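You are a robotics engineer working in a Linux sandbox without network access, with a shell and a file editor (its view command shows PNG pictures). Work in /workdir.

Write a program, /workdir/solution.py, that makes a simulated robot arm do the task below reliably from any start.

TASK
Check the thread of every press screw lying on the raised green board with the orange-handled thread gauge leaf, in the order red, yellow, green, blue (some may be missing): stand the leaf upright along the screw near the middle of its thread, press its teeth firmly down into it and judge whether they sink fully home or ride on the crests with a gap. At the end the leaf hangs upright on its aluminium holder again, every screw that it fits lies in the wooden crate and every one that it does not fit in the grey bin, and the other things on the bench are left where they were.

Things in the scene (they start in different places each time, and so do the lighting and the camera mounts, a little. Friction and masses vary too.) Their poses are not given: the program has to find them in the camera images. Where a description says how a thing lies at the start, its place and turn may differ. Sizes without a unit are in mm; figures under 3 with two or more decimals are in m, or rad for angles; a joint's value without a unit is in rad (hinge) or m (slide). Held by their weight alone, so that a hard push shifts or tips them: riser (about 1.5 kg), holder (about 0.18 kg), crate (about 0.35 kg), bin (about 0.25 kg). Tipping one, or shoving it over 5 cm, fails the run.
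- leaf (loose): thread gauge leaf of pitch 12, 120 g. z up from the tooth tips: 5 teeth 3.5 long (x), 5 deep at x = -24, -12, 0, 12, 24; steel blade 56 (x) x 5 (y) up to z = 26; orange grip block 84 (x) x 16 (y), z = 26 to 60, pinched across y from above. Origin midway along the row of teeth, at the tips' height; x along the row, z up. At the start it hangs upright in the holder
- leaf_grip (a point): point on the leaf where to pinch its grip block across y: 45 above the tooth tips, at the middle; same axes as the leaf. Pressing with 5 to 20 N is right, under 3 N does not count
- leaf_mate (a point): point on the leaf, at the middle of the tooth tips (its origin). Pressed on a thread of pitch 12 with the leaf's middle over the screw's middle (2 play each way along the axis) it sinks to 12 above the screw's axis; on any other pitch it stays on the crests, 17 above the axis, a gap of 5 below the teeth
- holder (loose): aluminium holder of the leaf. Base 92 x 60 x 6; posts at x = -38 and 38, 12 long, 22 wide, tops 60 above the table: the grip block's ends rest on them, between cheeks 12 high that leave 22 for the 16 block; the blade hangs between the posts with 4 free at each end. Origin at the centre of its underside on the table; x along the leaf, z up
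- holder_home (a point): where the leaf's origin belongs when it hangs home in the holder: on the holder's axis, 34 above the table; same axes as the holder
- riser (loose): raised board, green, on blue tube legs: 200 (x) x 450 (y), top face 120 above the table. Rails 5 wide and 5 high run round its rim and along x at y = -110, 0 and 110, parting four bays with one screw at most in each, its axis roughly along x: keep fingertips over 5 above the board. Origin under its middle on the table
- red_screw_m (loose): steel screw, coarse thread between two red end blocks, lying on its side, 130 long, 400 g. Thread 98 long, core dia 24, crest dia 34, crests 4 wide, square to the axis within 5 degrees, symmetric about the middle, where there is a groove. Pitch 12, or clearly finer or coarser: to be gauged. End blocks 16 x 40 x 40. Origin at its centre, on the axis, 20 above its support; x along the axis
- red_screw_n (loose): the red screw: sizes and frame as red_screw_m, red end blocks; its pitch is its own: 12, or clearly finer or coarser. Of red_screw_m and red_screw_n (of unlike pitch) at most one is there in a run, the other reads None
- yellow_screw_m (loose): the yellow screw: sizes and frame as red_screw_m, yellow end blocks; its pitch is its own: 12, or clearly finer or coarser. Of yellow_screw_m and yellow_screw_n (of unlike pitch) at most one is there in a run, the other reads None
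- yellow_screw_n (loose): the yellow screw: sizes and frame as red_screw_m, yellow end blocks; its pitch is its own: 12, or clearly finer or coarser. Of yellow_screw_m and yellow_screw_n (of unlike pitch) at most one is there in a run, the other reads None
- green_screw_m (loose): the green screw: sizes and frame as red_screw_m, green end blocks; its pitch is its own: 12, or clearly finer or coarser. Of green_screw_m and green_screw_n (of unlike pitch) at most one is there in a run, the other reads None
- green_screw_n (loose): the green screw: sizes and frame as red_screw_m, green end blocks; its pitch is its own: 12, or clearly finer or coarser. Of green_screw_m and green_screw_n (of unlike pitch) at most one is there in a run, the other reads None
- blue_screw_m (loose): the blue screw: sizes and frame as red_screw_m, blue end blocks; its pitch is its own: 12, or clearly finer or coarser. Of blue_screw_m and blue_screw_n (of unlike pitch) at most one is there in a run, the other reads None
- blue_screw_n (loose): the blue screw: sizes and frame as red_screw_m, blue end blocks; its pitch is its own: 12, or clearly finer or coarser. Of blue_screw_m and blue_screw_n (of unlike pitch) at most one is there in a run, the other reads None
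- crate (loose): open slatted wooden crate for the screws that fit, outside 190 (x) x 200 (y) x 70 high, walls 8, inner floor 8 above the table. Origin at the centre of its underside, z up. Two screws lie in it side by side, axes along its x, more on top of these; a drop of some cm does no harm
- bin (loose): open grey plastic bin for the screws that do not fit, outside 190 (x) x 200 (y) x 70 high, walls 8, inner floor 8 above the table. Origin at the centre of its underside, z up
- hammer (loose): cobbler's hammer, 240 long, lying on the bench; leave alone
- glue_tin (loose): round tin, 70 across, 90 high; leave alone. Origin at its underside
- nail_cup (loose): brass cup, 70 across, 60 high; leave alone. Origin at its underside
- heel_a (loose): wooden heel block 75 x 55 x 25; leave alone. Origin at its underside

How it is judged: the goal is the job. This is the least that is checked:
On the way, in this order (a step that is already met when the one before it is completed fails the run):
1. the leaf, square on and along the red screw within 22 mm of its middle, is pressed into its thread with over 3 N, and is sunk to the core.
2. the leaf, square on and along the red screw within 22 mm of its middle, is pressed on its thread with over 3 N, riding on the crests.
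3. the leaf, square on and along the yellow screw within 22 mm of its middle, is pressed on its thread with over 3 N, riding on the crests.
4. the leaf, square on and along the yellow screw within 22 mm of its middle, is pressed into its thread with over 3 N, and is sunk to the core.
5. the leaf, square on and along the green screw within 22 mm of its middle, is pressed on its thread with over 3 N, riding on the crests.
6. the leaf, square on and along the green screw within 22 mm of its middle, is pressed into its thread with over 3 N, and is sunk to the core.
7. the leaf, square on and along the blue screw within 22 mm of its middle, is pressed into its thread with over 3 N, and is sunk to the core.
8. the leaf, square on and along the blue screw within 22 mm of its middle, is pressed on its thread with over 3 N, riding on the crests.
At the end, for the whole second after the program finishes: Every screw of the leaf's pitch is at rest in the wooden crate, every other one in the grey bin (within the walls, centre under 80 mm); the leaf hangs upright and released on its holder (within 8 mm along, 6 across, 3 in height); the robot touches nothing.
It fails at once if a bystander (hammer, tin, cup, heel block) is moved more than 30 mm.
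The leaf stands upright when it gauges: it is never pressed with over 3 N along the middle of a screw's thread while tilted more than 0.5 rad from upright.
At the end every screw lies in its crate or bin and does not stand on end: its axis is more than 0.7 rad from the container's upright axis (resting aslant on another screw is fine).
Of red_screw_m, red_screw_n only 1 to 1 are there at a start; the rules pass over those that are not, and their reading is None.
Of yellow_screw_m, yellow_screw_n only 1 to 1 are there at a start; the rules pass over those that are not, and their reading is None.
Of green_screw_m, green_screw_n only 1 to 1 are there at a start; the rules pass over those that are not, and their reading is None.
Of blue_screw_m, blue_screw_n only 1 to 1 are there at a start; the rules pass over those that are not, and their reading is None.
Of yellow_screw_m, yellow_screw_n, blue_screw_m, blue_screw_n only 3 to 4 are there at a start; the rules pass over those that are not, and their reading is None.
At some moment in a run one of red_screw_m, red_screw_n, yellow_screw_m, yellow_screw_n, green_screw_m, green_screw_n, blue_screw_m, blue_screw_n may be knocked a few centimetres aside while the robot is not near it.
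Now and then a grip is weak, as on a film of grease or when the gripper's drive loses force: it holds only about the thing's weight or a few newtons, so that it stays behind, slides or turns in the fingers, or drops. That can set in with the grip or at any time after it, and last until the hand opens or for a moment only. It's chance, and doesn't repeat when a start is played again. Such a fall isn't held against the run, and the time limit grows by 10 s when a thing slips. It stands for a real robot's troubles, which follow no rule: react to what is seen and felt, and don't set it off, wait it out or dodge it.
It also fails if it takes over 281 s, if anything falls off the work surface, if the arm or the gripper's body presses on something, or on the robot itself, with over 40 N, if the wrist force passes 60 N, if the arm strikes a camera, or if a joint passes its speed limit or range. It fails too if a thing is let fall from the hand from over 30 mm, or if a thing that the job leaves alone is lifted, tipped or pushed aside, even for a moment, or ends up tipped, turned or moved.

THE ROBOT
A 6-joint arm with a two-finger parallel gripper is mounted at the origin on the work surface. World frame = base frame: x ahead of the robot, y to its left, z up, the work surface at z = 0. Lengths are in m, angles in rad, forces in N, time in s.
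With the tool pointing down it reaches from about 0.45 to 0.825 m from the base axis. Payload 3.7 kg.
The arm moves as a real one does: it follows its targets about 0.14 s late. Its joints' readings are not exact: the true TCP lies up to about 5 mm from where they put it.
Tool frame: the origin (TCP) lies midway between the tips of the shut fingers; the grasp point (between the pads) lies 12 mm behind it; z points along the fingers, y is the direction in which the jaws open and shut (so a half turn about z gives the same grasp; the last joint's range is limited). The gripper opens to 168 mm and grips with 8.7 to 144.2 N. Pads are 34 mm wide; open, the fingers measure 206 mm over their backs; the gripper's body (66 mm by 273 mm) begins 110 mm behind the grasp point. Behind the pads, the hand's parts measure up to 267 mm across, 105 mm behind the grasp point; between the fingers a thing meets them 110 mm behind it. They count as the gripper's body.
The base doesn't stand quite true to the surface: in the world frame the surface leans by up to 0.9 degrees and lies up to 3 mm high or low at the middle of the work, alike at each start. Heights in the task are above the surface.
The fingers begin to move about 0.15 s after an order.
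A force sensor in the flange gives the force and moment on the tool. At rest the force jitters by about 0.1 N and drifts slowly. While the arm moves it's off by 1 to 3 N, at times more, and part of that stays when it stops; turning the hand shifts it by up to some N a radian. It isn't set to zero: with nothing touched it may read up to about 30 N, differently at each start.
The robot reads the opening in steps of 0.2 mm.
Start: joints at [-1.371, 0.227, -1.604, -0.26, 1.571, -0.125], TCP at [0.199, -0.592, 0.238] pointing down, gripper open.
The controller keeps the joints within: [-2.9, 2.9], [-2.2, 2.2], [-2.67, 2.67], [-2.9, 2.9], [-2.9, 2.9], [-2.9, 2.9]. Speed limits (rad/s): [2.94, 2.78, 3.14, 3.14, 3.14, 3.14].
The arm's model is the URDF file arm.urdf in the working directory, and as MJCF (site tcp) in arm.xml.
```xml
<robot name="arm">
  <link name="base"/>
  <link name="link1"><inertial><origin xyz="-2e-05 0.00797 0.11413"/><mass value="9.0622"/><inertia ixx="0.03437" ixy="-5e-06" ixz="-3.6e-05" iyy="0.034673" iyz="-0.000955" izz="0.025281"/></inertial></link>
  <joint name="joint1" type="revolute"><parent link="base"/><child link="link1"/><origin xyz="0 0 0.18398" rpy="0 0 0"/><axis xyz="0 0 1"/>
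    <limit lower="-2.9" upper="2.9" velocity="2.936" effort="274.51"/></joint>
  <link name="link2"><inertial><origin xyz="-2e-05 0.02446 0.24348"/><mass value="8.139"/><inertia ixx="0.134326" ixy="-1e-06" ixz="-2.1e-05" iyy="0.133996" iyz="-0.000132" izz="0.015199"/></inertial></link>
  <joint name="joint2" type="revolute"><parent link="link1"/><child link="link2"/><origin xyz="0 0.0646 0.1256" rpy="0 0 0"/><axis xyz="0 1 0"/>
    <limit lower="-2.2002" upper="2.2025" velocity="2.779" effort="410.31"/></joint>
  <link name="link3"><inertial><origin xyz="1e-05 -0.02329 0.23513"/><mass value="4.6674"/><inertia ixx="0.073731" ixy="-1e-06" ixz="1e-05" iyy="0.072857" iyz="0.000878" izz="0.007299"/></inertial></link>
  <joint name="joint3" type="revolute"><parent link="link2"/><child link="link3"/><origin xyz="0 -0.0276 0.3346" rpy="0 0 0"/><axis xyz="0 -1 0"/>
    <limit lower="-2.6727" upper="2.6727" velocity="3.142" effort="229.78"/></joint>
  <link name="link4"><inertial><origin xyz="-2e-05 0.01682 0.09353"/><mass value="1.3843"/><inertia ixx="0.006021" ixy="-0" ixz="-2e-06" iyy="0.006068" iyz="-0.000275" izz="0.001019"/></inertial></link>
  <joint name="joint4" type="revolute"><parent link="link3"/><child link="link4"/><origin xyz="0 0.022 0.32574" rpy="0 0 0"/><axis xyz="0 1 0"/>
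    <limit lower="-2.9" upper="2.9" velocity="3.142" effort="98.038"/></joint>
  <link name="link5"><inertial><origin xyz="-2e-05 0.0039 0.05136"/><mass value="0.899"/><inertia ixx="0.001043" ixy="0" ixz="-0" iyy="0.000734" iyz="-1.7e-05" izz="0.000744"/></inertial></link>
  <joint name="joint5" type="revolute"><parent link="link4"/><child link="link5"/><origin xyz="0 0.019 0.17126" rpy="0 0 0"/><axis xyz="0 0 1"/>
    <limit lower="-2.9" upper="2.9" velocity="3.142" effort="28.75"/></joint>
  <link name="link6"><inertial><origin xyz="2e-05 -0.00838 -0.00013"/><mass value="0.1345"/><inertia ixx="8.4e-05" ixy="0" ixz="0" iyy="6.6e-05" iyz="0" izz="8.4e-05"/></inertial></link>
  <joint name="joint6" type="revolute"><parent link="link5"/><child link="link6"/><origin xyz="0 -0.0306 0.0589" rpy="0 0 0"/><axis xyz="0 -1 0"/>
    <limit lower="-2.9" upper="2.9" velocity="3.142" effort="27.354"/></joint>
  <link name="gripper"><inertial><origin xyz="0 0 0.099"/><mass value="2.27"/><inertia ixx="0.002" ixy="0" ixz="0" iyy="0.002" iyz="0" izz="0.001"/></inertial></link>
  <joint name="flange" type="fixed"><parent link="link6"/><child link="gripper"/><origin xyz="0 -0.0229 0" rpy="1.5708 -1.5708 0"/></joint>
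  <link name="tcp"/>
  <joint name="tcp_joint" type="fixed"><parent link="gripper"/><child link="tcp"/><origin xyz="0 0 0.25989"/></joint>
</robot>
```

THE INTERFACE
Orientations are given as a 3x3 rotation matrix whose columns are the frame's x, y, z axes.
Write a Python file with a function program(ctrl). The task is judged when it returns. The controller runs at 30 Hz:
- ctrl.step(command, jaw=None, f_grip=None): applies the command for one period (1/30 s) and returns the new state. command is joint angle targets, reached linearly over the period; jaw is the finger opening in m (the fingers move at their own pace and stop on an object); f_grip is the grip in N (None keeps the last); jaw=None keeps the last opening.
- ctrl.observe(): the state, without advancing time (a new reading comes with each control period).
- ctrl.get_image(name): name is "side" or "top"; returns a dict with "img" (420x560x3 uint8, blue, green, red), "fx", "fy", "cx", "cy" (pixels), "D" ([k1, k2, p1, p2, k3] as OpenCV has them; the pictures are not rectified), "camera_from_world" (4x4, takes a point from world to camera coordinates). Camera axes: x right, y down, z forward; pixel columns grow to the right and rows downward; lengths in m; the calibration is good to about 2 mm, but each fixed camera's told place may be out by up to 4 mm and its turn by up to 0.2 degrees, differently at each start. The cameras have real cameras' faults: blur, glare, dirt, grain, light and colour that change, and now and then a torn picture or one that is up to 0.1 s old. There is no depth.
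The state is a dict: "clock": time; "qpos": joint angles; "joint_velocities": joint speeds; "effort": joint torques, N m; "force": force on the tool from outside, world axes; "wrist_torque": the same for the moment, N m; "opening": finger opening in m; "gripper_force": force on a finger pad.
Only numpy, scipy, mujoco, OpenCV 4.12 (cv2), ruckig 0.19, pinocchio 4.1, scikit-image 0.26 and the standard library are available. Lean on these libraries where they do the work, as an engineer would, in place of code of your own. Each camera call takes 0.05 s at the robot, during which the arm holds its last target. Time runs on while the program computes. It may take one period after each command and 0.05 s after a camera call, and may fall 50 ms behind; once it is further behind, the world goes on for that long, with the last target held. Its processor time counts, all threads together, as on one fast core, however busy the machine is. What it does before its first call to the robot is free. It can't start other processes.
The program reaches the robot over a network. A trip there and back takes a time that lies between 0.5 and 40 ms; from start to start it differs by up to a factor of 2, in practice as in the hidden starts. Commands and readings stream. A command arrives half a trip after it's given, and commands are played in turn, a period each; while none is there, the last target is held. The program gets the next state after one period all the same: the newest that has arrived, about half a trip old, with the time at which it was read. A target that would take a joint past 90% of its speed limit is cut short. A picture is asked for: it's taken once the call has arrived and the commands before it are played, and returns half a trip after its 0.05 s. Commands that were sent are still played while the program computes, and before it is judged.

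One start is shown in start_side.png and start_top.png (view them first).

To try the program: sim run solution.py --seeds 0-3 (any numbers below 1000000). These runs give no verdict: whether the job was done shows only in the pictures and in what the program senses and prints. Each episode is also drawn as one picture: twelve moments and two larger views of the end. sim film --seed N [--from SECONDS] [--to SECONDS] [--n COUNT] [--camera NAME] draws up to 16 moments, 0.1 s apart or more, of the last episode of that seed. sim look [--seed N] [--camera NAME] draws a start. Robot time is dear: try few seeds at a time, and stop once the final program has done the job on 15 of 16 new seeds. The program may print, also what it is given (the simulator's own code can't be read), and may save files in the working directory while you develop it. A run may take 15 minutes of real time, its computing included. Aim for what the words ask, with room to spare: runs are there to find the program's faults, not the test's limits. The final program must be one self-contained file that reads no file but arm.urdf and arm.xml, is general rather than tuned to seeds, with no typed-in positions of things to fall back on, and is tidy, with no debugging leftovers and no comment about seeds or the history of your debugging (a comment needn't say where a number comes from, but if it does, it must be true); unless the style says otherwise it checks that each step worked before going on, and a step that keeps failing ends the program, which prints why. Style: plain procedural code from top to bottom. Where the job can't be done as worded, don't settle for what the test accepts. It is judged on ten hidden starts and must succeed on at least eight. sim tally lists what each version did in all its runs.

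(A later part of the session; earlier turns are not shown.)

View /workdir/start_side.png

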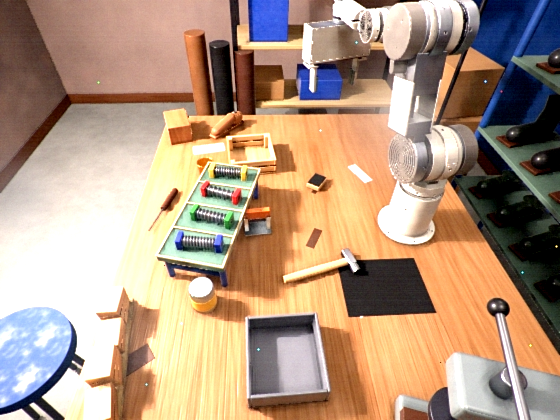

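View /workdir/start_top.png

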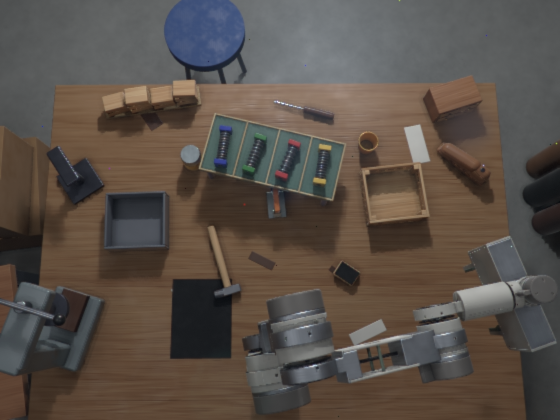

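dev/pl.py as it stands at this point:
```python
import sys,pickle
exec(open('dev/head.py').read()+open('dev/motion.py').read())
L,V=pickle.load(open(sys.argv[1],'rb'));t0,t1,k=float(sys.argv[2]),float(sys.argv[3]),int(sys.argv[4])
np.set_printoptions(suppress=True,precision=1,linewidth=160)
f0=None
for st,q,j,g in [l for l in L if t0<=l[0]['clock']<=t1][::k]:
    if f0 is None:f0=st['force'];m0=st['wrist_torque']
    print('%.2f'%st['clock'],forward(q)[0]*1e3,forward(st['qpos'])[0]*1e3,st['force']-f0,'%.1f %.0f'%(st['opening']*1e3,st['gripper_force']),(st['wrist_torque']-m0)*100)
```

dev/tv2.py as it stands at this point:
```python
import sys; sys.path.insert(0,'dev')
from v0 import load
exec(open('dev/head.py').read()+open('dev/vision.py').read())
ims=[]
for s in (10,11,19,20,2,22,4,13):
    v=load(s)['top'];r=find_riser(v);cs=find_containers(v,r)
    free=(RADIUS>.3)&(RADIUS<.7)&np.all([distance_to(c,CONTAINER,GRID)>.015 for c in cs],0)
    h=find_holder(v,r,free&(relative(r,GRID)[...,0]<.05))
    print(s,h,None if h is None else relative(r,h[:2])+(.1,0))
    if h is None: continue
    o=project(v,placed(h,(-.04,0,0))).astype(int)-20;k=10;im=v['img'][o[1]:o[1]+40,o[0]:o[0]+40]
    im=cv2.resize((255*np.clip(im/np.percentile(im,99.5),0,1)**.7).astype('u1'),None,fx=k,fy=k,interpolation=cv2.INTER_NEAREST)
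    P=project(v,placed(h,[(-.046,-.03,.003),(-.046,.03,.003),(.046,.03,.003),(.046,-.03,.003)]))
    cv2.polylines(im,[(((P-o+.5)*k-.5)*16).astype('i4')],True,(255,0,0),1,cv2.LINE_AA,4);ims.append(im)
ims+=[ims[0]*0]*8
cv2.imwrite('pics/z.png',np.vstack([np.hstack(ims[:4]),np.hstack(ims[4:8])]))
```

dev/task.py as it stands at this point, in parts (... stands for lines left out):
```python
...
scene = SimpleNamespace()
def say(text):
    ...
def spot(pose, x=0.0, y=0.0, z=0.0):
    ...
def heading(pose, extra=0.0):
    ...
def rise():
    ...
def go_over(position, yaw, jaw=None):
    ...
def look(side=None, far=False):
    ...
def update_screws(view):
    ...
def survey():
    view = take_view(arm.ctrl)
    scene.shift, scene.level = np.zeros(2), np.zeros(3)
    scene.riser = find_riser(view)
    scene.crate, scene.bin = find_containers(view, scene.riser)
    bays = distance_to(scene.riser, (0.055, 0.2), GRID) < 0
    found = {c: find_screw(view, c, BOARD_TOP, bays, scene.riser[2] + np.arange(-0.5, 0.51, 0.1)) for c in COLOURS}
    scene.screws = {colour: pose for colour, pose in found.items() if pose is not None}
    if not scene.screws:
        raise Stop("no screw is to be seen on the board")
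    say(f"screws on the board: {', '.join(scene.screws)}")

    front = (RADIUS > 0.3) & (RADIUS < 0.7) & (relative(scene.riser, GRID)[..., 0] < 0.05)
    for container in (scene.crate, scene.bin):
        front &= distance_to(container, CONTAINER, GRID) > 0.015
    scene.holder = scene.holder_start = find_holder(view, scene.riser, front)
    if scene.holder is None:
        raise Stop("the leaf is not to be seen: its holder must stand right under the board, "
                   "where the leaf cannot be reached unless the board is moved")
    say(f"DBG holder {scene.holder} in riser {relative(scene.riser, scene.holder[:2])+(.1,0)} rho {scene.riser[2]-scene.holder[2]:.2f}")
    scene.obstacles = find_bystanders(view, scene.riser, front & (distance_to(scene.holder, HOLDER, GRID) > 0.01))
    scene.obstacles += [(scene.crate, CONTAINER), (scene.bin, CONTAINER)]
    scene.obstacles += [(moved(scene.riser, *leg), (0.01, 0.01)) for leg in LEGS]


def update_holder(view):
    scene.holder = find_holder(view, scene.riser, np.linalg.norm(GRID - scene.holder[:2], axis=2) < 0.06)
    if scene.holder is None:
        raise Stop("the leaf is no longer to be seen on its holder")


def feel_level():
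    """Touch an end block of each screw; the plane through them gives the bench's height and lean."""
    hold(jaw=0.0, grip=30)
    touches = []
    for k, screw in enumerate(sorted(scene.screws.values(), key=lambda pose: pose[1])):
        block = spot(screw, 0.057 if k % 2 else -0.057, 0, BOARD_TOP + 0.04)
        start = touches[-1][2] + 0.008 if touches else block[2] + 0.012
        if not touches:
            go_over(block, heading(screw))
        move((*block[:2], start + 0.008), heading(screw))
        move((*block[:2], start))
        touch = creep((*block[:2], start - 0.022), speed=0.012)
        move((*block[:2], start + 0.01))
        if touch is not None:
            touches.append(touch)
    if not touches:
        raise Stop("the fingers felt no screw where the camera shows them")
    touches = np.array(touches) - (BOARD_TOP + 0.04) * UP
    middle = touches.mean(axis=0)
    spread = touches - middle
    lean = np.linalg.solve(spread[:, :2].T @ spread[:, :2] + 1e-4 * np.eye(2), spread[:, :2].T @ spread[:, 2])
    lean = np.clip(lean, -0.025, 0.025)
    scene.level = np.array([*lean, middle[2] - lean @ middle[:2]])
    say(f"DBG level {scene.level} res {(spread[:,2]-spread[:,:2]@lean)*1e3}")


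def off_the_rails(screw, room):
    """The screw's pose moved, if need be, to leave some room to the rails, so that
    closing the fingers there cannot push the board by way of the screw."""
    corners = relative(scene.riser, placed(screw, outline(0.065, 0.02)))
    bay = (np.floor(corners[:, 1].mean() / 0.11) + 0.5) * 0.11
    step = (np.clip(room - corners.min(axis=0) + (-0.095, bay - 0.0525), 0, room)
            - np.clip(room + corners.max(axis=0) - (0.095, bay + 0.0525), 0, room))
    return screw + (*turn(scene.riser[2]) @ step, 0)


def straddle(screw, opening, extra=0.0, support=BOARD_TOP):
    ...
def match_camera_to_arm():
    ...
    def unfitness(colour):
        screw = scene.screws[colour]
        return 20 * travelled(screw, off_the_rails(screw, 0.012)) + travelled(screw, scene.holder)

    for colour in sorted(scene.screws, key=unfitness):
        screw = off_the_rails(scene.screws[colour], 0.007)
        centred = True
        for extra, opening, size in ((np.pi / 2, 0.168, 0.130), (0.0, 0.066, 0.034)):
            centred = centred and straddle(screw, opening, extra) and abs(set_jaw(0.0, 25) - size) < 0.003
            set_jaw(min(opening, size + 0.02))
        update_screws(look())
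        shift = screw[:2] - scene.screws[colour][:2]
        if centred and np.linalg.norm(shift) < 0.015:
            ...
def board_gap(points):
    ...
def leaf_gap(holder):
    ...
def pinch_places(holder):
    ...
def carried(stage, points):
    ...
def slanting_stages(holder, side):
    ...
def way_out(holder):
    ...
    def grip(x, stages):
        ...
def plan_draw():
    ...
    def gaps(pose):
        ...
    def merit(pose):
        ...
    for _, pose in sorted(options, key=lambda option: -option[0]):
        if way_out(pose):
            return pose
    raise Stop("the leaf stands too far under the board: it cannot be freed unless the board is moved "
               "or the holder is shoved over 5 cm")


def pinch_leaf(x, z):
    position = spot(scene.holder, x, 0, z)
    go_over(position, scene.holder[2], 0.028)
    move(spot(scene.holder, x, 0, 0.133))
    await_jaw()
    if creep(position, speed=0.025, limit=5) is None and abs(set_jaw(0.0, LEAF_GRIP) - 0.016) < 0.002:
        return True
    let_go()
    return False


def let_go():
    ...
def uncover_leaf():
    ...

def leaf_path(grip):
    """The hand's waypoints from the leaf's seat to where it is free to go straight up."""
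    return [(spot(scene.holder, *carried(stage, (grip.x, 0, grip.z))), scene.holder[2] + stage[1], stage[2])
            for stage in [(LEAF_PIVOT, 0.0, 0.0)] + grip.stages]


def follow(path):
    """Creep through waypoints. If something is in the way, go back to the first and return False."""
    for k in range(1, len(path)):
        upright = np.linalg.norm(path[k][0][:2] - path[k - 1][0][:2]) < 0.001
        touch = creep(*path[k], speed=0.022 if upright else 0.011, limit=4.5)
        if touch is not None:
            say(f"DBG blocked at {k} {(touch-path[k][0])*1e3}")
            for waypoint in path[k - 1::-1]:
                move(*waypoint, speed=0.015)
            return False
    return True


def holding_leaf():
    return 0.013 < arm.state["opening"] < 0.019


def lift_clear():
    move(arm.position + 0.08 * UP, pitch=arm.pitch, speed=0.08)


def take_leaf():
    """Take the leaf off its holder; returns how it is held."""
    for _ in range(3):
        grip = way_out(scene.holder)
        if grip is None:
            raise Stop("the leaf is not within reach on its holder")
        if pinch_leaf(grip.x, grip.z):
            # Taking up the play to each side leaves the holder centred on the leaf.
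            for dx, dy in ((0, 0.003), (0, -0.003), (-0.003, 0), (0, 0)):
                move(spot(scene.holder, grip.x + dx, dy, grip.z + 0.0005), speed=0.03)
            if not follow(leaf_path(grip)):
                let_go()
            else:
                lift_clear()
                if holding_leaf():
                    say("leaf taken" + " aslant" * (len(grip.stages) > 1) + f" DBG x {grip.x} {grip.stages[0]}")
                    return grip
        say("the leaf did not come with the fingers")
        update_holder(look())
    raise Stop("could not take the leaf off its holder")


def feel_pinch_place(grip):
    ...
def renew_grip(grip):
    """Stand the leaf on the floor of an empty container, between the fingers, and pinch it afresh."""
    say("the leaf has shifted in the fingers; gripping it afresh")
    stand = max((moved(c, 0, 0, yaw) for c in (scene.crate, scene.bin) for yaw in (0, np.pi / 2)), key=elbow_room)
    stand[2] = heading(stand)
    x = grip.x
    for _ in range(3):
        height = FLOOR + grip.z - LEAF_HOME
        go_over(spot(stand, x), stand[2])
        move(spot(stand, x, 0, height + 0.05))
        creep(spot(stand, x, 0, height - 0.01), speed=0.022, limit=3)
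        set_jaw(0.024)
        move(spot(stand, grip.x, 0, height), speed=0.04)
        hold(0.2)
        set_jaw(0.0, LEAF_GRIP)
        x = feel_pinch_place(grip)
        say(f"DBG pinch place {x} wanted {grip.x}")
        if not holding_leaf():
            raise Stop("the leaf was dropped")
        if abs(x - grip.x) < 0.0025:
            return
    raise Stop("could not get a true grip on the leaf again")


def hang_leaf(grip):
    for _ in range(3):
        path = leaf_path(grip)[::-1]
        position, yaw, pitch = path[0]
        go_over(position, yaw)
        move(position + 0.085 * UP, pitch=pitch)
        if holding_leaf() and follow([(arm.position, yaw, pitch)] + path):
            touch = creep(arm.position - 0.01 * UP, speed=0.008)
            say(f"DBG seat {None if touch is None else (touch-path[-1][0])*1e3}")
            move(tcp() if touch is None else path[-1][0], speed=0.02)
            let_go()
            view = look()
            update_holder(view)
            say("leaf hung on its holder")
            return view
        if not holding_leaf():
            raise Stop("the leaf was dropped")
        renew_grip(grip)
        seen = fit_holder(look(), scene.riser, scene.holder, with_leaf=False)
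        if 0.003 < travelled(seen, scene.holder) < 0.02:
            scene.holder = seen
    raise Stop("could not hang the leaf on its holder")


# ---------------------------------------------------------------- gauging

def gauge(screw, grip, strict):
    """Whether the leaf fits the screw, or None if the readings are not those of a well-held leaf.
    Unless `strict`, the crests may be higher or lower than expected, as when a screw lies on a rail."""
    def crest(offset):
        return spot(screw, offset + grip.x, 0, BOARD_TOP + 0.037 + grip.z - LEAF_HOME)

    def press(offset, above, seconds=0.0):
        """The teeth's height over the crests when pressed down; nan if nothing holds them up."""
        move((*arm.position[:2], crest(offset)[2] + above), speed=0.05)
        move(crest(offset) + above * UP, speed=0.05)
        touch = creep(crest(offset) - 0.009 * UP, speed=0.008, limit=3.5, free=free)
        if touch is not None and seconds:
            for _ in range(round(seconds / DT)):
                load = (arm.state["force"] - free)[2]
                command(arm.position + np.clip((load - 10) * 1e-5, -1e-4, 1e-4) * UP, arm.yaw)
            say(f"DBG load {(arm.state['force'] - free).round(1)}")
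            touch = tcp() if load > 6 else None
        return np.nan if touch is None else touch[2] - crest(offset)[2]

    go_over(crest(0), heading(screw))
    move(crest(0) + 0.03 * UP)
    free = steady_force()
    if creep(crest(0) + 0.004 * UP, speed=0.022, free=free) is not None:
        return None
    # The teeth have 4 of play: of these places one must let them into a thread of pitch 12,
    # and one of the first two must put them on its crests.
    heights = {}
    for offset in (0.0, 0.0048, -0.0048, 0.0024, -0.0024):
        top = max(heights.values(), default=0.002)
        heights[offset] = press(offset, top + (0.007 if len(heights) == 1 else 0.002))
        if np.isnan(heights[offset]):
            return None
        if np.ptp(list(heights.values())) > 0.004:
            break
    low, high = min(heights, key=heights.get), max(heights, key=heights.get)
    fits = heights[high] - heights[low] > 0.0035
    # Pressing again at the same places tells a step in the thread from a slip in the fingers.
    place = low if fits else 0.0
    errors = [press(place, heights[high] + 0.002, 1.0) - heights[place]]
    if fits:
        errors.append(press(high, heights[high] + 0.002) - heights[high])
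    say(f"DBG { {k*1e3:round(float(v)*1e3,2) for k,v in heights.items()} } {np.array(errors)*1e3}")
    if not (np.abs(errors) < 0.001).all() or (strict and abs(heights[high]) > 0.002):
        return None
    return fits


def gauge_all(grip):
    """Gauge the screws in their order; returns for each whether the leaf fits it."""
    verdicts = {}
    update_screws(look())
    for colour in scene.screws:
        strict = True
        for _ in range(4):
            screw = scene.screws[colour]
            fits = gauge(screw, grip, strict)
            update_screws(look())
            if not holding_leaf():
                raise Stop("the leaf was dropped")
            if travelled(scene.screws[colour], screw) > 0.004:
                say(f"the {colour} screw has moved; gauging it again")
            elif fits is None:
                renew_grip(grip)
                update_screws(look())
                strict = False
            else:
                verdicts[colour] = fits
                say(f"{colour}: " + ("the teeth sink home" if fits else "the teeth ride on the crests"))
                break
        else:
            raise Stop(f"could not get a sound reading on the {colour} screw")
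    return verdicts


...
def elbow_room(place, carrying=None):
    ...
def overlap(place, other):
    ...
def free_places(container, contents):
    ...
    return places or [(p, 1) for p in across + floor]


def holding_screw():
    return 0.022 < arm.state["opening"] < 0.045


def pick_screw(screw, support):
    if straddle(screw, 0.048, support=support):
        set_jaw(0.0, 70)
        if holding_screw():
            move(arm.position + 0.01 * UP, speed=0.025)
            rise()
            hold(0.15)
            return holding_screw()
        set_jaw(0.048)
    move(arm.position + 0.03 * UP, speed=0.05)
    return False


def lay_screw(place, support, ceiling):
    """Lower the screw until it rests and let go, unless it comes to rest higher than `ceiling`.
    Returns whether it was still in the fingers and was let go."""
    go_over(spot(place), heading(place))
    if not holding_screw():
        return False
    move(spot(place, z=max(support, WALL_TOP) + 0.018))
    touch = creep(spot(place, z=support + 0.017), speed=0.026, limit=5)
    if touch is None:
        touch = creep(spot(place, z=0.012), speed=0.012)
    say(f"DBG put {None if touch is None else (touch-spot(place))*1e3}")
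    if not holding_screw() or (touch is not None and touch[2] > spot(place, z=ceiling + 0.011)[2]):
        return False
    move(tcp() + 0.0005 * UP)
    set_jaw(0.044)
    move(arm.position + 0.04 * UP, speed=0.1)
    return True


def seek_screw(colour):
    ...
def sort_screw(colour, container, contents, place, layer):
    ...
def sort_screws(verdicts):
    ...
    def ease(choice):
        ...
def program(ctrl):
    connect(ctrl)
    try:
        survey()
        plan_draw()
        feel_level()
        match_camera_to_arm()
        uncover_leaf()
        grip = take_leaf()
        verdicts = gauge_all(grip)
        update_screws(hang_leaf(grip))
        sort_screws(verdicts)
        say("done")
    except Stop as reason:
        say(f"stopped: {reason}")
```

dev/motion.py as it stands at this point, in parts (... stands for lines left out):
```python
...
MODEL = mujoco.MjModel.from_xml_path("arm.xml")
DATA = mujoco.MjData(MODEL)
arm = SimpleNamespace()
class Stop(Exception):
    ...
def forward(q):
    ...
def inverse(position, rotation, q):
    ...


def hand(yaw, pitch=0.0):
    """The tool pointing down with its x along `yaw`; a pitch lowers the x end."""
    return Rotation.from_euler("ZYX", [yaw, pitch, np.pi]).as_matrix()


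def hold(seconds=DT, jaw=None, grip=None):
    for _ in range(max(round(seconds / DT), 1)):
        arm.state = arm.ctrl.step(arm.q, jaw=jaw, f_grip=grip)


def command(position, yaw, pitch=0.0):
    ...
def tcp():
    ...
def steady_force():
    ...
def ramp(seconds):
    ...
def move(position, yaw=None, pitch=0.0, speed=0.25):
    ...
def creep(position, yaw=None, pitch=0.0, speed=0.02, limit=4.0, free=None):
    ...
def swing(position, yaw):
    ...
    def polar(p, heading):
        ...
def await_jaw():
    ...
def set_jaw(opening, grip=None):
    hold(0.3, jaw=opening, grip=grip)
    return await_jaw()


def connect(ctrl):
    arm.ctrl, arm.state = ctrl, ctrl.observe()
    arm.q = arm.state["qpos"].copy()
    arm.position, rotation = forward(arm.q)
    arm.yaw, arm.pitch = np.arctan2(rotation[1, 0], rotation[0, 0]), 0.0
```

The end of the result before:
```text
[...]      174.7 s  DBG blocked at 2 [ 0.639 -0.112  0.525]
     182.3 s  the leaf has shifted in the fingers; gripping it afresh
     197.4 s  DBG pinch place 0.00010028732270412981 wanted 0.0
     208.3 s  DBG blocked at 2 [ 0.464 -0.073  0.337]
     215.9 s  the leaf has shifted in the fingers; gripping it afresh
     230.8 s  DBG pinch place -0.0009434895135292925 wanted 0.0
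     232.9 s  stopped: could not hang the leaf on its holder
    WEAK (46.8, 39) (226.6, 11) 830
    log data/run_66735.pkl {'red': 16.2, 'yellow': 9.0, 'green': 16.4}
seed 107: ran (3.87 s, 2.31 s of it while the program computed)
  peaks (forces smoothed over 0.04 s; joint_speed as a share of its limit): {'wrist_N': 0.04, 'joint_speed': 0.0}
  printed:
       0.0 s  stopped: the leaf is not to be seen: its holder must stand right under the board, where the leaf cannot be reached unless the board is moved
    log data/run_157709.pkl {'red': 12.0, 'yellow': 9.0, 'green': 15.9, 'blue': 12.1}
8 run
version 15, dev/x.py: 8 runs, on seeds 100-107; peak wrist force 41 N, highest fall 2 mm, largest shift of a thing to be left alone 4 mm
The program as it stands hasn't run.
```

```bash
cd /workdir; cat > dev/an.py <<'E'
import pickle,sys,itertools
exec(open('dev/head.py').read()+open('dev/vision.py').read())
np.set_printoptions(suppress=True)
for f in sys.argv[1:]:
  L,V=pickle.load(open(f'data/run_{f}.pkl','rb'));last=None;print('==',f)
  for v in V:
    v['img']=v['img'].astype('f4'); r=find_riser(v)
    if last is not None and np.abs((r-last)*(1,1,.2)).max()>.0005: print('  riser',round(v['t'],1),((r-last)*1e3).round(1))
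    last=r
  J=G=None;rows=[]
  for st,q,j,g in L:
    J=J if j is None else j;G=G if g is None else g
    rows.append((st['clock'],J,G,st['opening'],st['gripper_force']))
  for k,grp in itertools.groupby(rows,key=lambda r:r[1]==0):
    grp=list(grp)
    if k and max(r[4] for r in grp)>3:
      g=[r for r in grp[10:] if r[3]>.005]
      w=[r for r in g if r[4]<.6*r[2]]
      if len(w)>1 or grp[-1][3]<.005: print('  grip %.1f-%.1f'%(grp[0][0],grp[-1][0]),'G',grp[-1][2],'end open %.1f'%(grp[-1][3]*1e3),'weak',w and ('%.1f-%.1f min %.1f'%(w[0][0],w[-1][0],np.median([r[4] for r in w]))))
E
python dev/an.py 85286 105229 23763 63812 126808 69987 66735; python dev/pl.py data/run_66735.pkl 139 142.5 3;  python dev/pl.py data/run_63812.pkl 130.4 132.6 2
```

View /workdir/pics/film_46_106.png

```text
== 85286
  grip 2.6-15.6 G 30 end open 0.4 weak 2.9-3.8 min 0.0
  grip 20.1-20.6 G 25 end open 129.9 weak 20.5-20.5 min 0.0
  grip 26.1-26.6 G 25 end open 33.2 weak 26.4-26.5 min 1.2
  grip 181.2-188.1 G 70 end open 32.7 weak 182.6-182.8 min 36.2
== 105229
  riser 197.1 [-1.   0.3  0.6]
  grip 2.6-15.8 G 30 end open 0.4 weak 2.9-3.8 min 0.0
  grip 19.7-20.2 G 25 end open 129.9 weak 20.1-20.1 min 0.2
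  grip 25.7-26.1 G 25 end open 33.2 weak 26.0-26.0 min 2.5
  grip 35.0-37.3 G 120 end open 15.9 weak 35.4-37.3 min 31.7
  grip 145.4-153.3 G 70 end open 33.2 weak 146.0-153.3 min 40.5
  grip 176.7-180.7 G 70 end open 0.4 weak 177.1-177.8 min 22.5
== 23763
  grip 2.6-15.8 G 30 end open 0.4 weak 2.9-3.8 min 0.0
  grip 20.4-20.9 G 25 end open 129.9 weak 20.8-20.8 min 0.2
  grip 26.4-26.9 G 25 end open 33.4 weak 26.7-26.8 min 1.6
  grip 36.2-40.2 G 120 end open 15.5 weak 37.5-38.0 min 8.1
== 63812
  grip 2.6-15.8 G 30 end open 0.4 weak 2.9-3.8 min 0.0
  grip 20.3-20.8 G 25 end open 129.9 weak 20.6-20.7 min 0.0
  grip 26.3-26.7 G 25 end open 33.4 weak 26.6-26.6 min 1.9
  grip 130.7-134.3 G 70 end open 0.4 weak 131.2-131.8 min 31.2
  grip 155.6-159.4 G 70 end open 0.4 weak 156.1-156.7 min 34.5
== 126808
  grip 2.5-15.5 G 30 end open 0.4 weak 2.8-3.7 min 0.0
  grip 19.8-20.3 G 25 end open 129.9 weak 20.1-20.2 min 0.0
  grip 25.7-26.2 G 25 end open 33.4 weak 26.1-26.1 min 2.0
== 69987
  grip 2.6-13.6 G 30 end open 0.4 weak 3.0-3.8 min 0.0
  grip 17.6-18.1 G 25 end open 129.9 weak 18.0-18.0 min 0.2
  grip 23.6-24.1 G 25 end open 32.9 weak 23.9-24.0 min 1.0
== 66735
  riser 52.8 [ 1.6  0.4 -7.6]
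  grip 2.7-13.6 G 30 end open 0.4 weak 3.0-3.9 min 0.0
  grip 18.2-18.7 G 25 end open 129.9 weak 18.5-18.6 min 0.0
  grip 24.1-24.6 G 25 end open 33.4 weak 24.5-24.5 min 2.0
  grip 46.2-76.1 G 120 end open 15.9 weak 46.7-76.1 min 39.0
  grip 222.4-232.9 G 120 end open 15.7 weak 226.5-226.6 min 12.9
139.02 [499.2  -5.6  95.3] [499.   -5.6  95. ] [0. 0. 0.] 15.7 120 [0. 0. 0.]
139.12 [499.2  -5.6  95.3] [499.1  -5.6  95.1] [-0.2 -0.9  0.7] 15.7 120 [-0.8  0.3  0.8]
139.22 [499.2  -5.6  95.3] [499.1  -5.6  95.1] [-0.6 -0.2  0.2] 15.7 120 [-0.2  1.4  0.8]
139.32 [499.2  -5.6  93.8] [499.2  -5.6  95.1] [-0.2 -0.5  0.2] 15.7 120 [1.  2.6 0.4]
139.42 [499.2  -5.6  91.7] [499.8  -5.7  95.1] [-0.3  0.1  1. ] 15.7 120 [ 0.  -0.2 -1.2]
139.52 [499.2  -5.6  89.5] [499.7  -5.7  93. ] [-0.3  0.3  0. ] 15.7 120 [ 0.5  0.2 -1.2]
139.62 [499.2  -5.6  87.3] [499.2  -5.6  90. ] [-0.6  0.4 -0.2] 15.7 120 [ 1.9  1.2 -3.2]
139.72 [499.2  -5.6  85.1] [499.1  -5.6  87.6] [-0.4  0.4  0.7] 15.7 120 [ 0.8  1.8 -2.5]
139.82 [499.2  -5.6  82.9] [499.2  -5.6  85.5] [-0.1  0.1  0.6] 15.7 120 [ 0.5  2.2 -2.1]
139.92 [499.2  -5.6  80.7] [499.2  -5.6  83.4] [-0.6  0.3  0.8] 15.7 120 [ 0.7  2.1 -1.9]
140.02 [499.2  -5.6  78.5] [499.2  -5.6  81.2] [0.3 0.2 0.6] 15.7 120 [ 1.1  0.6 -3.1]
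140.12 [499.2  -5.6  76.3] [499.2  -5.6  79. ] [-0.4  0.1  0.3] 15.7 120 [ 0.8  0.9 -2.3]
140.22 [499.2  -5.6  74.1] [499.2  -5.6  76.8] [-0.2  0.9  0.3] 15.7 120 [ 0.8  0.2 -2.2]
140.32 [499.2  -5.6  71.9] [499.2  -5.6  74.6] [-0.6  0.2  0.4] 15.7 120 [ 0.8  0.6 -0.6]
140.42 [499.2  -5.6  69.7] [499.2  -5.6  72.4] [-0.4  0.2  0.4] 15.7 120 [ 0.6  0.4 -1.2]
140.52 [499.2  -5.6  67.5] [499.2  -5.6  70.2] [0.1 0.5 0.8] 15.7 120 [ 0.3  0.9 -1.7]
140.62 [499.2  -5.6  65.3] [499.2  -5.6  68. ] [-0.3 -0.   0.6] 15.7 120 [ 0.7  1.7 -0.6]
140.72 [499.2  -5.6  65.3] [499.5  -5.7  66.2] [-5.9  0.9 20.6] 15.7 120 [ 33.4 233.9  -1.8]
140.82 [499.2  -5.6  65.3] [500.3  -5.8  66.3] [-4.8  0.5 19.2] 15.7 120 [ 24.2 200.4  -2.2]
140.92 [499.2  -5.6  65.3] [500.4  -5.8  66.4] [-4.6  0.7 17.3] 15.7 120 [ 21.4 193.8  -2.3]
141.02 [499.2  -5.6  65.3] [500.4  -5.8  66.4] [-4.7  1.1 17.4] 15.7 120 [ 22.2 196.4  -2.3]
141.12 [499.2  -5.6  65.6] [500.4  -5.8  66.4] [-4.8  0.9 17.5] 15.7 120 [ 21.7 196.2  -2.1]
141.22 [499.2  -5.6  66.1] [500.4  -5.8  66.4] [-4.9  0.7 17.2] 15.7 120 [ 21.5 196.6  -2.1]
141.32 [499.2  -5.6  67. ] [500.3  -5.8  66.5] [ 1.5 -0.5 10.2] 15.7 120 [-7.1 -8.6 -0.8]
141.42 [499.2  -5.6  68.4] [499.5  -5.6  66.6] [0.3 0.3 3.1] 15.7 120 [-2.3 -9.5 -0.9]
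141.52 [499.2  -5.6  70.2] [498.2  -5.4  66.8] [-0.5  0.3 -0.5] 15.7 120 [ 1.8  4.  -1.6]
141.62 [499.2  -5.6  72.4] [498.2  -5.4  68.6] [-0.1 -0.5 -1. ] 15.7 120 [ 0.5 -2.1 -0.6]
141.72 [499.2  -5.6  74.8] [498.8  -5.5  71.3] [ 0.1  0.4 -0.8] 15.7 120 [ 0.9 -2.6 -1.5]
141.82 [499.2  -5.6  77.5] [499.1  -5.6  74.1] [ 0.2 -0.1 -0.2] 15.7 120 [-0.5 -0.9 -1.2]
141.92 [499.2  -5.6  80.3] [499.2  -5.6  76.8] [-0.1 -0.4 -0.6] 15.7 120 [-0.  -2.6 -1.1]
142.02 [499.2  -5.6  83.1] [499.2  -5.6  79.7] [-0.2 -0.4 -0.6] 15.7 120 [ 0.2 -0.6 -0.4]
142.12 [499.2  -5.6  85.8] [499.3  -5.6  82.5] [ 0.1 -0.1  0.1] 15.7 120 [ 1.1 -1.2 -1.6]
142.22 [499.2  -5.6  88.3] [499.3  -5.6  85.2] [-0.3 -0.2  0. ] 15.7 120 [ 0.6 -1.2 -0.5]
142.32 [499.2  -5.6  90.4] [499.3  -5.6  87.7] [-0.2  0.2 -0.6] 15.7 120 [ 0.8 -0.1 -1.1]
142.42 [499.2  -5.6  92.2] [499.3  -5.6  90. ] [-0.6  0.4 -0.5] 15.7 120 [ 0.9 -1.9 -1.7]
130.43 [ 603.6 -180.4  130.5] [ 603.6 -180.4  133.5] [0. 0. 0.] 47.9 0 [0. 0. 0.]
130.49 [ 603.6 -180.4  128.8] [ 603.6 -180.4  131.9] [ 0.2 -0.1  0. ] 47.9 0 [ 0.3  1.6 -2. ]
130.56 [ 603.6 -180.4  128.8] [ 603.6 -180.4  130.2] [-0.5  0.2  0.3] 47.9 0 [-1.5  0.9 -2.3]
130.62 [ 603.6 -180.4  128.8] [ 603.4 -180.3  128.9] [-0.4  0.1 -0.2] 47.9 0 [-1.5  2.2 -1.9]
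130.69 [ 603.6 -180.4  128.8] [ 603.4 -180.3  128.5] [-0.1 -0.2 -0.5] 47.9 0 [-0.9  3.1 -2.5]
130.76 [ 603.6 -180.4  128.8] [ 603.5 -180.4  128.6] [-0.4 -0.5 -0. ] 47.9 0 [-2.2  1.7 -2.4]
130.82 [ 603.6 -180.4  128.8] [ 603.6 -180.4  128.6] [-0.3 -0.1 -0.2] 47.5 0 [-2.3  2.1 -3.2]
130.89 [ 603.6 -180.4  128.8] [ 603.6 -180.4  128.6] [-0.6 -0.5 -0.2] 40.5 0 [-2.2  1.6 -3. ]
130.96 [ 603.6 -180.4  128.8] [ 603.6 -180.4  128.6] [-0.1 -1.3  0. ] 32.5 70 [-10.4   3.1   5. ]
131.03 [ 603.6 -180.4  128.8] [ 603.6 -180.4  128.6] [-0.4 -1.  -0. ] 32.3 70 [-7.9  4.4  5.3]
131.09 [ 603.6 -180.4  128.9] [ 603.6 -180.4  128.6] [-0.3 -0.9  0.1] 32.3 70 [-7.3  5.5  6.4]
131.16 [ 603.6 -180.4  129.7] [ 603.6 -180.4  128.6] [ 0.1 -0.8 -0.7] 32.7 41 [-5.2 -1.2  1.4]
131.22 [ 603.6 -180.4  131.7] [ 603.5 -180.3  128.6] [ 0.7 -1.2 -3.1] 32.9 31 [-12.4 -18.7  -1.4]
131.29 [ 603.6 -180.4  134.6] [ 602.8 -180.   128.8] [ 0.6 -0.9 -4.3] 32.9 31 [ -7.7 -10.   -0.9]
131.36 [ 603.6 -180.4  137.1] [ 602.3 -179.8  130.3] [ 0.2 -0.6 -5.1] 32.9 31 [-5.5  2.3  0.4]
131.43 [ 603.6 -180.4  138.6] [ 602.7 -179.9  133.4] [ 0.2  0.2 -3.4] 32.9 31 [17.2  7.8  0.2]
131.49 [ 603.6 -180.4  138.8] [ 603.9 -180.2  137.3] [0.1 0.7 5.2] 32.0 31 [54.4 12.8  7.4]
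131.56 [ 603.6 -180.4  139.7] [ 605.1 -180.7  140.5] [-5.7  3.6 15. ] 30.5 32 [ 76.4 155.6  -1.9]
131.62 [ 603.6 -180.4  144.7] [ 605.8 -180.9  142.4] [-6.5  3.9 20. ] 28.7 32 [105.3 193.6  -4.1]
131.69 [ 603.6 -180.4  155.3] [ 605.8 -180.9  144.6] [-7.4  4.8 25.8] 26.0 32 [124.7 193.   -4. ]
131.76 [ 603.6 -180.4  171. ] [ 605.8 -180.8  150.4] [-7.4  3.7 24.6] 13.0 18 [104.3 218.5  -4.4]
131.82 [ 603.6 -180.4  189.4] [ 603.6 -179.8  158.3] [ 0.2 -1.2 -5. ] 3.1 0 [ 3.   8.1 -1. ]
131.89 [ 603.6 -180.4  207.9] [ 602.6 -179.4  171.7] [ 0.4 -0.2 -4.4] 0.9 0 [ 4.1  5.5 -1.6]
131.96 [ 603.6 -180.4  223.5] [ 603.3 -179.7  190.1] [ 0.2 -0.5 -1.7] 0.4 0 [ 1.8  0.4 -1. ]
132.03 [ 603.6 -180.4  234.1] [ 604.5 -180.2  209.6] [ 1.3 -1.5  0.4] 0.4 0 [ 1.1  0.1 -1.6]
132.09 [ 603.6 -180.4  239.1] [ 605.4 -180.6  225.9] [0.3 0.8 1.7] 0.4 0 [3.5 0.2 0.1]
132.16 [ 603.6 -180.4  240. ] [ 605.8 -180.8  236.8] [-0.3 -0.2  2.5] 0.4 0 [ 2.5  2.3 -1.6]
132.22 [ 603.6 -180.4  240. ] [ 605.6 -180.7  241.5] [ 0.4 -0.2  1.7] 0.4 0 [ 3.7  0.2 -0.9]
132.29 [ 603.6 -180.4  240. ] [ 604.6 -180.3  241.3] [ 0.3 -0.1  0.2] 0.4 0 [ 1.1  1.8 -0.6]
132.36 [ 603.6 -180.4  240. ] [ 603.7 -179.9  239.9] [ 0.   0.1 -0.6] 0.4 0 [ 2.1  2.5 -0.8]
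132.43 [ 603.1 -181.2  240. ] [ 603.3 -179.8  239. ] [ 0.3  0.1 -0.4] 0.4 0 [ 1.8 -0.5 -0.1]
132.49 [ 601.3 -184.   240. ] [ 603.2 -179.9  238.8] [-0.   0.7 -0.8] 0.4 0 [ 7.7 -1.3  0.2]
132.56 [ 597.6 -189.7  240. ] [ 602.8 -181.1  238.9] [0.7 1.6 0.2] 0.4 0 [ 15.4 -11.    0.4]
```

```text
The path /workdir/pics/film_46_106.png does not exist. Please provide a valid path.
```

```bash
cd /workdir; grep "DBG level\|DBG put" dev/o.txt | cut -c1-90 | grep -v "1[78]\.[0-9]*\]"; python - <<'E'
s=open('dev/task.py').read()
a=s.index('def feel_level');b=s.index('def off_the_rails')
s=s[:a]+'''def feel_level(colours):
    """Touch an end block of these screws; the plane through all touches gives the bench's height and lean."""
    across = sorted(scene.screws, key=lambda c: scene.screws[c][1])
    for k, colour in enumerate(c for c in across if c in colours):
        screw = scene.screws[colour]
        block = spot(screw, 0.057 if across.index(colour) % 2 else -0.057, 0, BOARD_TOP + 0.04)
        start = block + (0.006 if scene.touches else 0.012) * UP
        if k == 0:
            go_over(block, heading(screw), 0.0)
        move(start + 0.01 * UP, heading(screw))
        move(start)
        touch = creep(block - 0.012 * UP, speed=0.012)
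        move(start + 0.01 * UP)
        scene.touches.pop(colour, None)
        if touch is not None:
            scene.touches[colour] = touch - (BOARD_TOP + 0.04) * UP
            middle = np.mean(list(scene.touches.values()), axis=0)
            spread = np.array(list(scene.touches.values())) - middle
            lean = np.linalg.solve(spread[:, :2].T @ spread[:, :2] + 1e-4 * np.eye(2), spread[:, :2].T @ spread[:, 2])
            lean = np.clip(lean, -0.02, 0.02)
            scene.level = np.array([*lean, middle[2] - lean @ middle[:2]])
    if not scene.touches:
        raise Stop("the fingers feel no screw where the camera shows them")
    say(f"DBG level {scene.level*1e3}")


'''+s[b:]
s=s.replace("start = block + (0.006 if scene.touches else 0.012) * UP","start = block + 0.01 * UP")
s=s.replace("scene.shift, scene.level = np.zeros(2), np.zeros(3)","scene.shift, scene.level, scene.touches = np.zeros(2), np.zeros(3), {}")
s=s.replace("if centred and np.linalg.norm(shift) < 0.015:","if centred and np.linalg.norm(shift) < 0.015 and abs(wrap(screw[2] - scene.screws[colour][2])) < 0.035:")
s=s.replace('''        feel_level()
        match_camera_to_arm()
''','''        first_seen = dict(scene.screws)
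        feel_level(first_seen)
        match_camera_to_arm()
        feel_level([c for c, pose in first_seen.items() if travelled(pose, scene.screws[c]) > 0.018])
''')
# leaf
s=s.replace('''def pinch_leaf(x, z):''','''def gripping_firmly():
    return arm.state["gripper_force"] > 0.75 * arm.grip


def close_on_leaf(x):
    """Off its middle the leaf needs a harder pinch to keep it from turning."""
    return abs(set_jaw(0.0, 60 if x > -0.011 else 100) - 0.016) < 0.002


def pinch_leaf(x, z):''').replace("and abs(set_jaw(0.0, LEAF_GRIP) - 0.016) < 0.002:","and close_on_leaf(x):").replace("        set_jaw(0.0, LEAF_GRIP)\n","        close_on_leaf(grip.x)\n")
s=s.replace('''            if not follow(leaf_path(grip)):
''','''            if not gripping_firmly():
                set_jaw(0.028)
                close_on_leaf(grip.x)
            if not follow(leaf_path(grip)):
''')
s=s.replace('''def follow(path):
    """Creep through waypoints. If something is in the way, go back to the first and return False."""''','''def follow(path, slack=0.0):
    """Creep through waypoints. If something is in the way, other than within `slack` of the last,
    go back to the first and return False."""''').replace('''        if touch is not None:
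            say(f"DBG blocked''','''        if touch is not None and not (k == len(path) - 1 and abs(touch[2] - path[k][0][2]) < slack):
            say(f"DBG blocked''')
a=s.index('def hang_leaf');b=s.index('# ---------------------------------------------------------------- gauging')
s=s[:a]+'''def hang_leaf(grip):
    """Hang the leaf up; returns the view that shows it on its holder."""
    for attempt in range(3):
        check_leaf_in_hand()
        if attempt or not gripping_firmly():
            renew_grip(grip)
        if attempt:
            seen = fit_holder(look(), scene.riser, scene.holder, with_leaf=False)
            if 0.003 < travelled(seen, scene.holder) < 0.02:
                scene.holder = seen
        path = leaf_path(grip)[::-1]
        position, yaw, pitch = path[0]
        go_over(position, yaw)
        move(position + (0.085 if pitch else 0.06) * UP, pitch=pitch)
        if follow([(arm.position, yaw, pitch)] + path, slack=0.003):
            move(tcp() + 0.001 * UP, speed=0.02)
            seat = creep(path[-1][0] - 0.01 * UP, speed=0.008)
            say(f"DBG seat {None if seat is None else (seat-path[-1][0])*1e3}")
            move((*arm.position[:2], tcp()[2] + 0.0003), speed=0.02)
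            let_go()
            view = look()
            update_holder(view)
            say("leaf hung on its holder")
            return view
    raise Stop("could not hang the leaf on its holder")


'''+s[b:]
s=s.replace('''def lift_clear():
    move(arm.position + 0.08 * UP, pitch=arm.pitch, speed=0.08)
''','''def check_leaf_in_hand():
    if not holding_leaf():
        raise Stop("the leaf has slipped out of the fingers, and cannot be picked up lying down")
''').replace("                lift_clear()\n","                move(arm.position + 0.08 * UP, pitch=arm.pitch, speed=0.08)\n")
s=s.replace('''        if not holding_leaf():
            raise Stop("the leaf was dropped")
        if abs(x - grip.x) < 0.0025:
            return''','''        check_leaf_in_hand()
        if abs(x - grip.x) < 0.003 and gripping_firmly():
            grip.x = x
            return''').replace('''            if not holding_leaf():
                raise Stop("the leaf was dropped")
''','''            check_leaf_in_hand()
''')
s=s.replace('''            fits = gauge(screw, grip, strict)
''','''            fits = gauge(screw, grip, strict)
            if holding_leaf() and (fits is None or not gripping_firmly()):
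                pinch_again_on(screw, grip)
''')
s=s.replace('''def gauge_all(grip):''','''def pinch_again_on(screw, grip):
    """Open and close the fingers with the leaf on the thread, so that a weak grip does not leave it there."""
    low = crest(screw, grip, 0.0)[2]
    move(arm.position + 0.002 * UP, speed=0.02)
    creep((*arm.position[:2], min(low - 0.006, arm.position[2])), speed=0.012, limit=3)
    set_jaw(0.021)
    move((*arm.position[:2], min(low, tcp()[2])), speed=0.04)
    close_on_leaf(grip.x)


def gauge_all(grip):''')
s=s.replace('''    def crest(offset):
        return spot(screw, offset + grip.x, 0, BOARD_TOP + 0.037 + grip.z - LEAF_HOME)

''','').replace("crest(offset)","crest(screw, grip, offset)").replace("crest(0)","crest(screw, grip, 0.0)")
s=s.replace('''def gauge(screw''','''def crest(screw, grip, offset):
    """Where the TCP is when the teeth stand on the crests, `offset` along the screw from its middle."""
    return spot(screw, offset + grip.x, 0, BOARD_TOP + 0.037 + grip.z - LEAF_HOME)


def gauge(screw''')
a=s.index('def pick_screw');b=s.index('def lay_screw')
s=s[:a]+'''def pick_screw(screw, support):
    """Lift a screw by its thread, gently at first and away from any rail that it touches."""
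    aim, free = (off_the_rails(screw, room) if support == BOARD_TOP else screw for room in (0.002, 0.005))
    if straddle(aim, 0.048, support=support):
        seat = arm.position
        for _ in range(2):
            set_jaw(0.0, 35)
            if not holding_screw():
                break
            move(spot(free, z=support + 0.019), speed=0.02)
            hold(0.15)
            if holding_screw() and gripping_firmly():
                rise()
                hold(0.15)
                return holding_screw()
            if not holding_screw():
                break
            creep((*arm.position[:2], seat[2]), speed=0.015, limit=6)
            set_jaw(0.048)
            move((*arm.position[:2], seat[2]), speed=0.03)
    move(arm.position + 0.03 * UP, speed=0.05)
    return False


'''+s[b:]
open('dev/task.py','w').write(s)
s=open('dev/motion.py').read()
s=s.replace('''    hold(0.3, jaw=opening, grip=grip)''','''    arm.grip = grip or arm.grip
    hold(0.3, jaw=opening, grip=arm.grip)''').replace("    arm.q = arm.state[\"qpos\"].copy()","    arm.q, arm.grip = arm.state[\"qpos\"].copy(), 30")
s=s.replace('''def hold(seconds=DT, jaw=None, grip=None):''','''def hold(seconds=DT, jaw=None):''').replace("jaw=jaw, f_grip=grip","jaw=jaw, f_grip=arm.grip").replace(", jaw=opening, grip=arm.grip)",", jaw=opening)")
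open('dev/motion.py','w').write(s)
E
sed -i '/^LEAF_GRIP/d' dev/head.py; cat dev/task.py | sed -n '1,140p'
```

```text
      15.0 s  DBG level [-0.007 -0.006  0.001] res [-0.018  0.02   0.02  -0.022]
     188.0 s  DBG put [ 0.544  0.182 25.572]
      15.3 s  DBG level [-0.007 -0.006  0.001] res [-0.015  0.016  0.022 -0.022]
     153.2 s  DBG put [ 0.414  0.223 17.71 ]
      15.3 s  DBG level [-0.007 -0.007  0.001] res [-0.022  0.024  0.027 -0.029]
     201.1 s  DBG put [ 0.635  0.378 57.912]
      15.2 s  DBG level [-0.007 -0.006  0.001] res [-0.023  0.027  0.028 -0.032]
     202.4 s  DBG put [ 0.696  0.54  58.106]
      15.0 s  DBG level [-0.007 -0.007  0.001] res [-0.025  0.022  0.036 -0.034]
     147.0 s  DBG put [ 0.789  0.533 18.4  ]
     161.3 s  DBG put [ 0.66   0.522 58.151]
     176.3 s  DBG put [ 0.53   0.347 57.53 ]
      13.1 s  DBG level [-0.006 -0.007  0.001] res [ 0.006 -0.006  0.001]
      13.1 s  DBG level [-0.006 -0.007  0.   ] res [ 0.007 -0.006 -0.   ]
# ---------------------------------------------------------------- the scene

scene = SimpleNamespace()


def say(text):
    print(f"{arm.state['clock']:6.1f} s  {text}")


def spot(pose, x=0.0, y=0.0, z=0.0):
    """Where to send the TCP for a point in the frame of a thing seen, z above the bench."""
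    xy = placed(pose, (x, y)) + scene.shift
    return np.array([*xy, z + scene.level @ (*xy, 1)])


def heading(pose, extra=0.0):
    """The hand's yaw along a thing, of the two that fit the one that turns the wrist least."""
    bearing = np.arctan2(pose[1], pose[0])
    return bearing + wrap(pose[2] + extra - bearing)


def rise():
    if arm.position[2] < TRAVEL - 0.01:
        move((*arm.position[:2], TRAVEL), pitch=arm.pitch)
    if arm.pitch:
        move(arm.position)


def go_over(position, yaw, jaw=None):
    rise()
    hold(jaw=jaw)
    swing((*position[:2], TRAVEL), yaw)


def look(side=None, far=False):
    """Swing the arm out of the top camera's view of the board, or `far` out of it, and take a view."""
    bearing = (side or (1 if arm.position[1] > 0.05 else -1)) * (1.3 if far else 0.95)
    go_over((0.45 if far else 0.52) * along(bearing), bearing if far else bearing / 2)
    hold(0.15)
    return take_view(arm.ctrl)


def update_screws(view):
    """Find the screws on the board afresh: one may have been knocked aside."""
    on_board = distance_to(scene.riser, BOARD, GRID) < 0
    for colour, last in scene.screws.items():
        pose = find_screw(view, colour, BOARD_TOP, on_board & (np.linalg.norm(GRID - last[:2], axis=2) < 0.1))
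        if pose is not None:
            if travelled(pose,last)>.003: say(f"DBG {colour} shifted {relative(last,pose[:2])*1e3} {pose[2]-last[2]} {relative(scene.riser,pose[:2])*1e3}")
            scene.screws[colour] = pose


def survey():
    view = take_view(arm.ctrl)
    scene.shift, scene.level, scene.touches = np.zeros(2), np.zeros(3), {}
    scene.riser = find_riser(view)
    scene.crate, scene.bin = find_containers(view, scene.riser)
    bays = distance_to(scene.riser, (0.055, 0.2), GRID) < 0
    found = {c: find_screw(view, c, BOARD_TOP, bays, scene.riser[2] + np.arange(-0.5, 0.51, 0.1)) for c in COLOURS}
    scene.screws = {colour: pose for colour, pose in found.items() if pose is not None}
    if not scene.screws:
        raise Stop("no screw is to be seen on the board")
    say(f"screws on the board: {', '.join(scene.screws)}")

    front = (RADIUS > 0.3) & (RADIUS < 0.7) & (relative(scene.riser, GRID)[..., 0] < 0.05)
    for container in (scene.crate, scene.bin):
        front &= distance_to(container, CONTAINER, GRID) > 0.015
    scene.holder = scene.holder_start = find_holder(view, scene.riser, front)
    if scene.holder is None:
        raise Stop("the leaf is not to be seen: its holder must stand right under the board, "
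                   "where the leaf cannot be reached unless the board is moved")
    say(f"DBG holder {scene.holder} in riser {relative(scene.riser, scene.holder[:2])+(.1,0)} rho {scene.riser[2]-scene.holder[2]:.2f}")
    scene.obstacles = find_bystanders(view, scene.riser, front & (distance_to(scene.holder, HOLDER, GRID) > 0.01))
    scene.obstacles += [(scene.crate, CONTAINER), (scene.bin, CONTAINER)]
    scene.obstacles += [(moved(scene.riser, *leg), (0.01, 0.01)) for leg in LEGS]


def update_holder(view):
    scene.holder = find_holder(view, scene.riser, np.linalg.norm(GRID - scene.holder[:2], axis=2) < 0.06)
    if scene.holder is None:
        raise Stop("the leaf is no longer to be seen on its holder")


def feel_level(colours):
    """Touch an end block of these screws; the plane through all touches gives the bench's height and lean."""
    across = sorted(scene.screws, key=lambda c: scene.screws[c][1])
    for k, colour in enumerate(c for c in across if c in colours):
        screw = scene.screws[colour]
        block = spot(screw, 0.057 if across.index(colour) % 2 else -0.057, 0, BOARD_TOP + 0.04)
        start = block + 0.01 * UP
        if k == 0:
            go_over(block, heading(screw), 0.0)
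        move(start + 0.01 * UP, heading(screw))
        move(start)
        touch = creep(block - 0.012 * UP, speed=0.012)
        move(start + 0.01 * UP)
        scene.touches.pop(colour, None)
        if touch is not None:
            scene.touches[colour] = touch - (BOARD_TOP + 0.04) * UP
            middle = np.mean(list(scene.touches.values()), axis=0)
            spread = np.array(list(scene.touches.values())) - middle
            lean = np.linalg.solve(spread[:, :2].T @ spread[:, :2] + 1e-4 * np.eye(2), spread[:, :2].T @ spread[:, 2])
            lean = np.clip(lean, -0.02, 0.02)
            scene.level = np.array([*lean, middle[2] - lean @ middle[:2]])
    if not scene.touches:
        raise Stop("the fingers feel no screw where the camera shows them")
    say(f"DBG level {scene.level*1e3}")


def off_the_rails(screw, room):
    """The screw's pose moved, if need be, to leave some room to the rails, so that
    closing the fingers there cannot push the board by way of the screw."""
    corners = relative(scene.riser, placed(screw, outline(0.065, 0.02)))
    bay = (np.floor(corners[:, 1].mean() / 0.11) + 0.5) * 0.11
    step = (np.clip(room - corners.min(axis=0) + (-0.095, bay - 0.0525), 0, room)
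            - np.clip(room + corners.max(axis=0) - (0.095, bay + 0.0525), 0, room))
    return screw + (*turn(scene.riser[2]) @ step, 0)


def straddle(screw, opening, extra=0.0, support=BOARD_TOP):
    """Lower the open fingers round a screw; False if they land on something."""
    position, yaw = spot(screw, z=support + 0.011), heading(screw, extra)
    go_over(position, yaw, opening)
    move(position + 0.036 * UP)
    await_jaw()
    return creep(position, speed=0.025, limit=6) is None


def match_camera_to_arm():
    """Centre a screw between the fingers both ways, then see where the camera puts it."""
    def unfitness(colour):
        screw = scene.screws[colour]
        return 20 * travelled(screw, off_the_rails(screw, 0.012)) + travelled(screw, scene.holder)

    for colour in sorted(scene.screws, key=unfitness):
        screw = off_the_rails(scene.screws[colour], 0.007)
        centred = True
        for extra, opening, size in ((np.pi / 2, 0.168, 0.130), (0.0, 0.066, 0.034)):
            centred = centred and straddle(screw, opening, extra) and abs(set_jaw(0.0, 25) - size) < 0.003
            set_jaw(min(opening, size + 0.02))
```

```bash
cd /workdir; sed -i 's/^            go_over(block, heading(screw), 0.0)$/&\n            await_jaw()/' dev/task.py; cat > dev/e3.py <<'E'
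def program(ctrl):
    connect(ctrl); survey(); scene.level=np.array([-.0068,-.007,.0007]); match_camera_to_arm()
    before=dict(scene.screws)
    for c,s in before.items():
        straddle(s,.056); set_jaw(0,25); set_jaw(.05)
    update_screws(look())
    for c,s in before.items(): print(c,'lateral mm %.1f yaw %.3f'%(relative(s,scene.screws[c][:2])[1]*1e3,scene.screws[c][2]-s[2]))
E
cat dev/{head,vision,motion,task,e3}.py > dev/y.py; sim run dev/y.py --seeds 100,18,11 | grep -v "DBG\|picture"
```

```text
seed 100: ran (42.89 s, 3.99 s of it while the program computed)
  peaks (forces smoothed over 0.04 s; joint_speed as a share of its limit): {'wrist_N': 3.74, 'joint_speed': 0.57}
  printed:
       0.0 s  screws on the board: red, yellow, green, blue
      16.6 s  camera and arm differ by [0.4 9.1] mm
    red lateral mm -0.2 yaw -0.000
    yellow lateral mm 0.2 yaw 0.003
    green lateral mm -1.0 yaw 0.004
    blue lateral mm -0.3 yaw 0.002
seed 18: ran (43.93 s, 4.19 s of it while the program computed)
  peaks (forces smoothed over 0.04 s; joint_speed as a share of its limit): {'wrist_N': 3.56, 'joint_speed': 0.57}
  printed:
       0.0 s  screws on the board: red, yellow, green, blue
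      17.0 s  camera and arm differ by [-3.1 -0. ] mm
    red lateral mm -0.0 yaw -0.001
    yellow lateral mm -0.4 yaw -0.007
    green lateral mm 0.7 yaw -0.007
    blue lateral mm -0.4 yaw -0.003
seed 11: ran (42.43 s, 3.92 s of it while the program computed)
  peaks (forces smoothed over 0.04 s; joint_speed as a share of its limit): {'wrist_N': 41.33, 'joint_speed': 0.57}
  printed:
       0.0 s  screws on the board: red, yellow, green, blue
      16.6 s  camera and arm differ by [2.5 3. ] mm
    red lateral mm -0.9 yaw 0.008
    yellow lateral mm -1.2 yaw 0.007
    green lateral mm 16.2 yaw -0.015
    blue lateral mm 0.5 yaw 0.000
3 run
```

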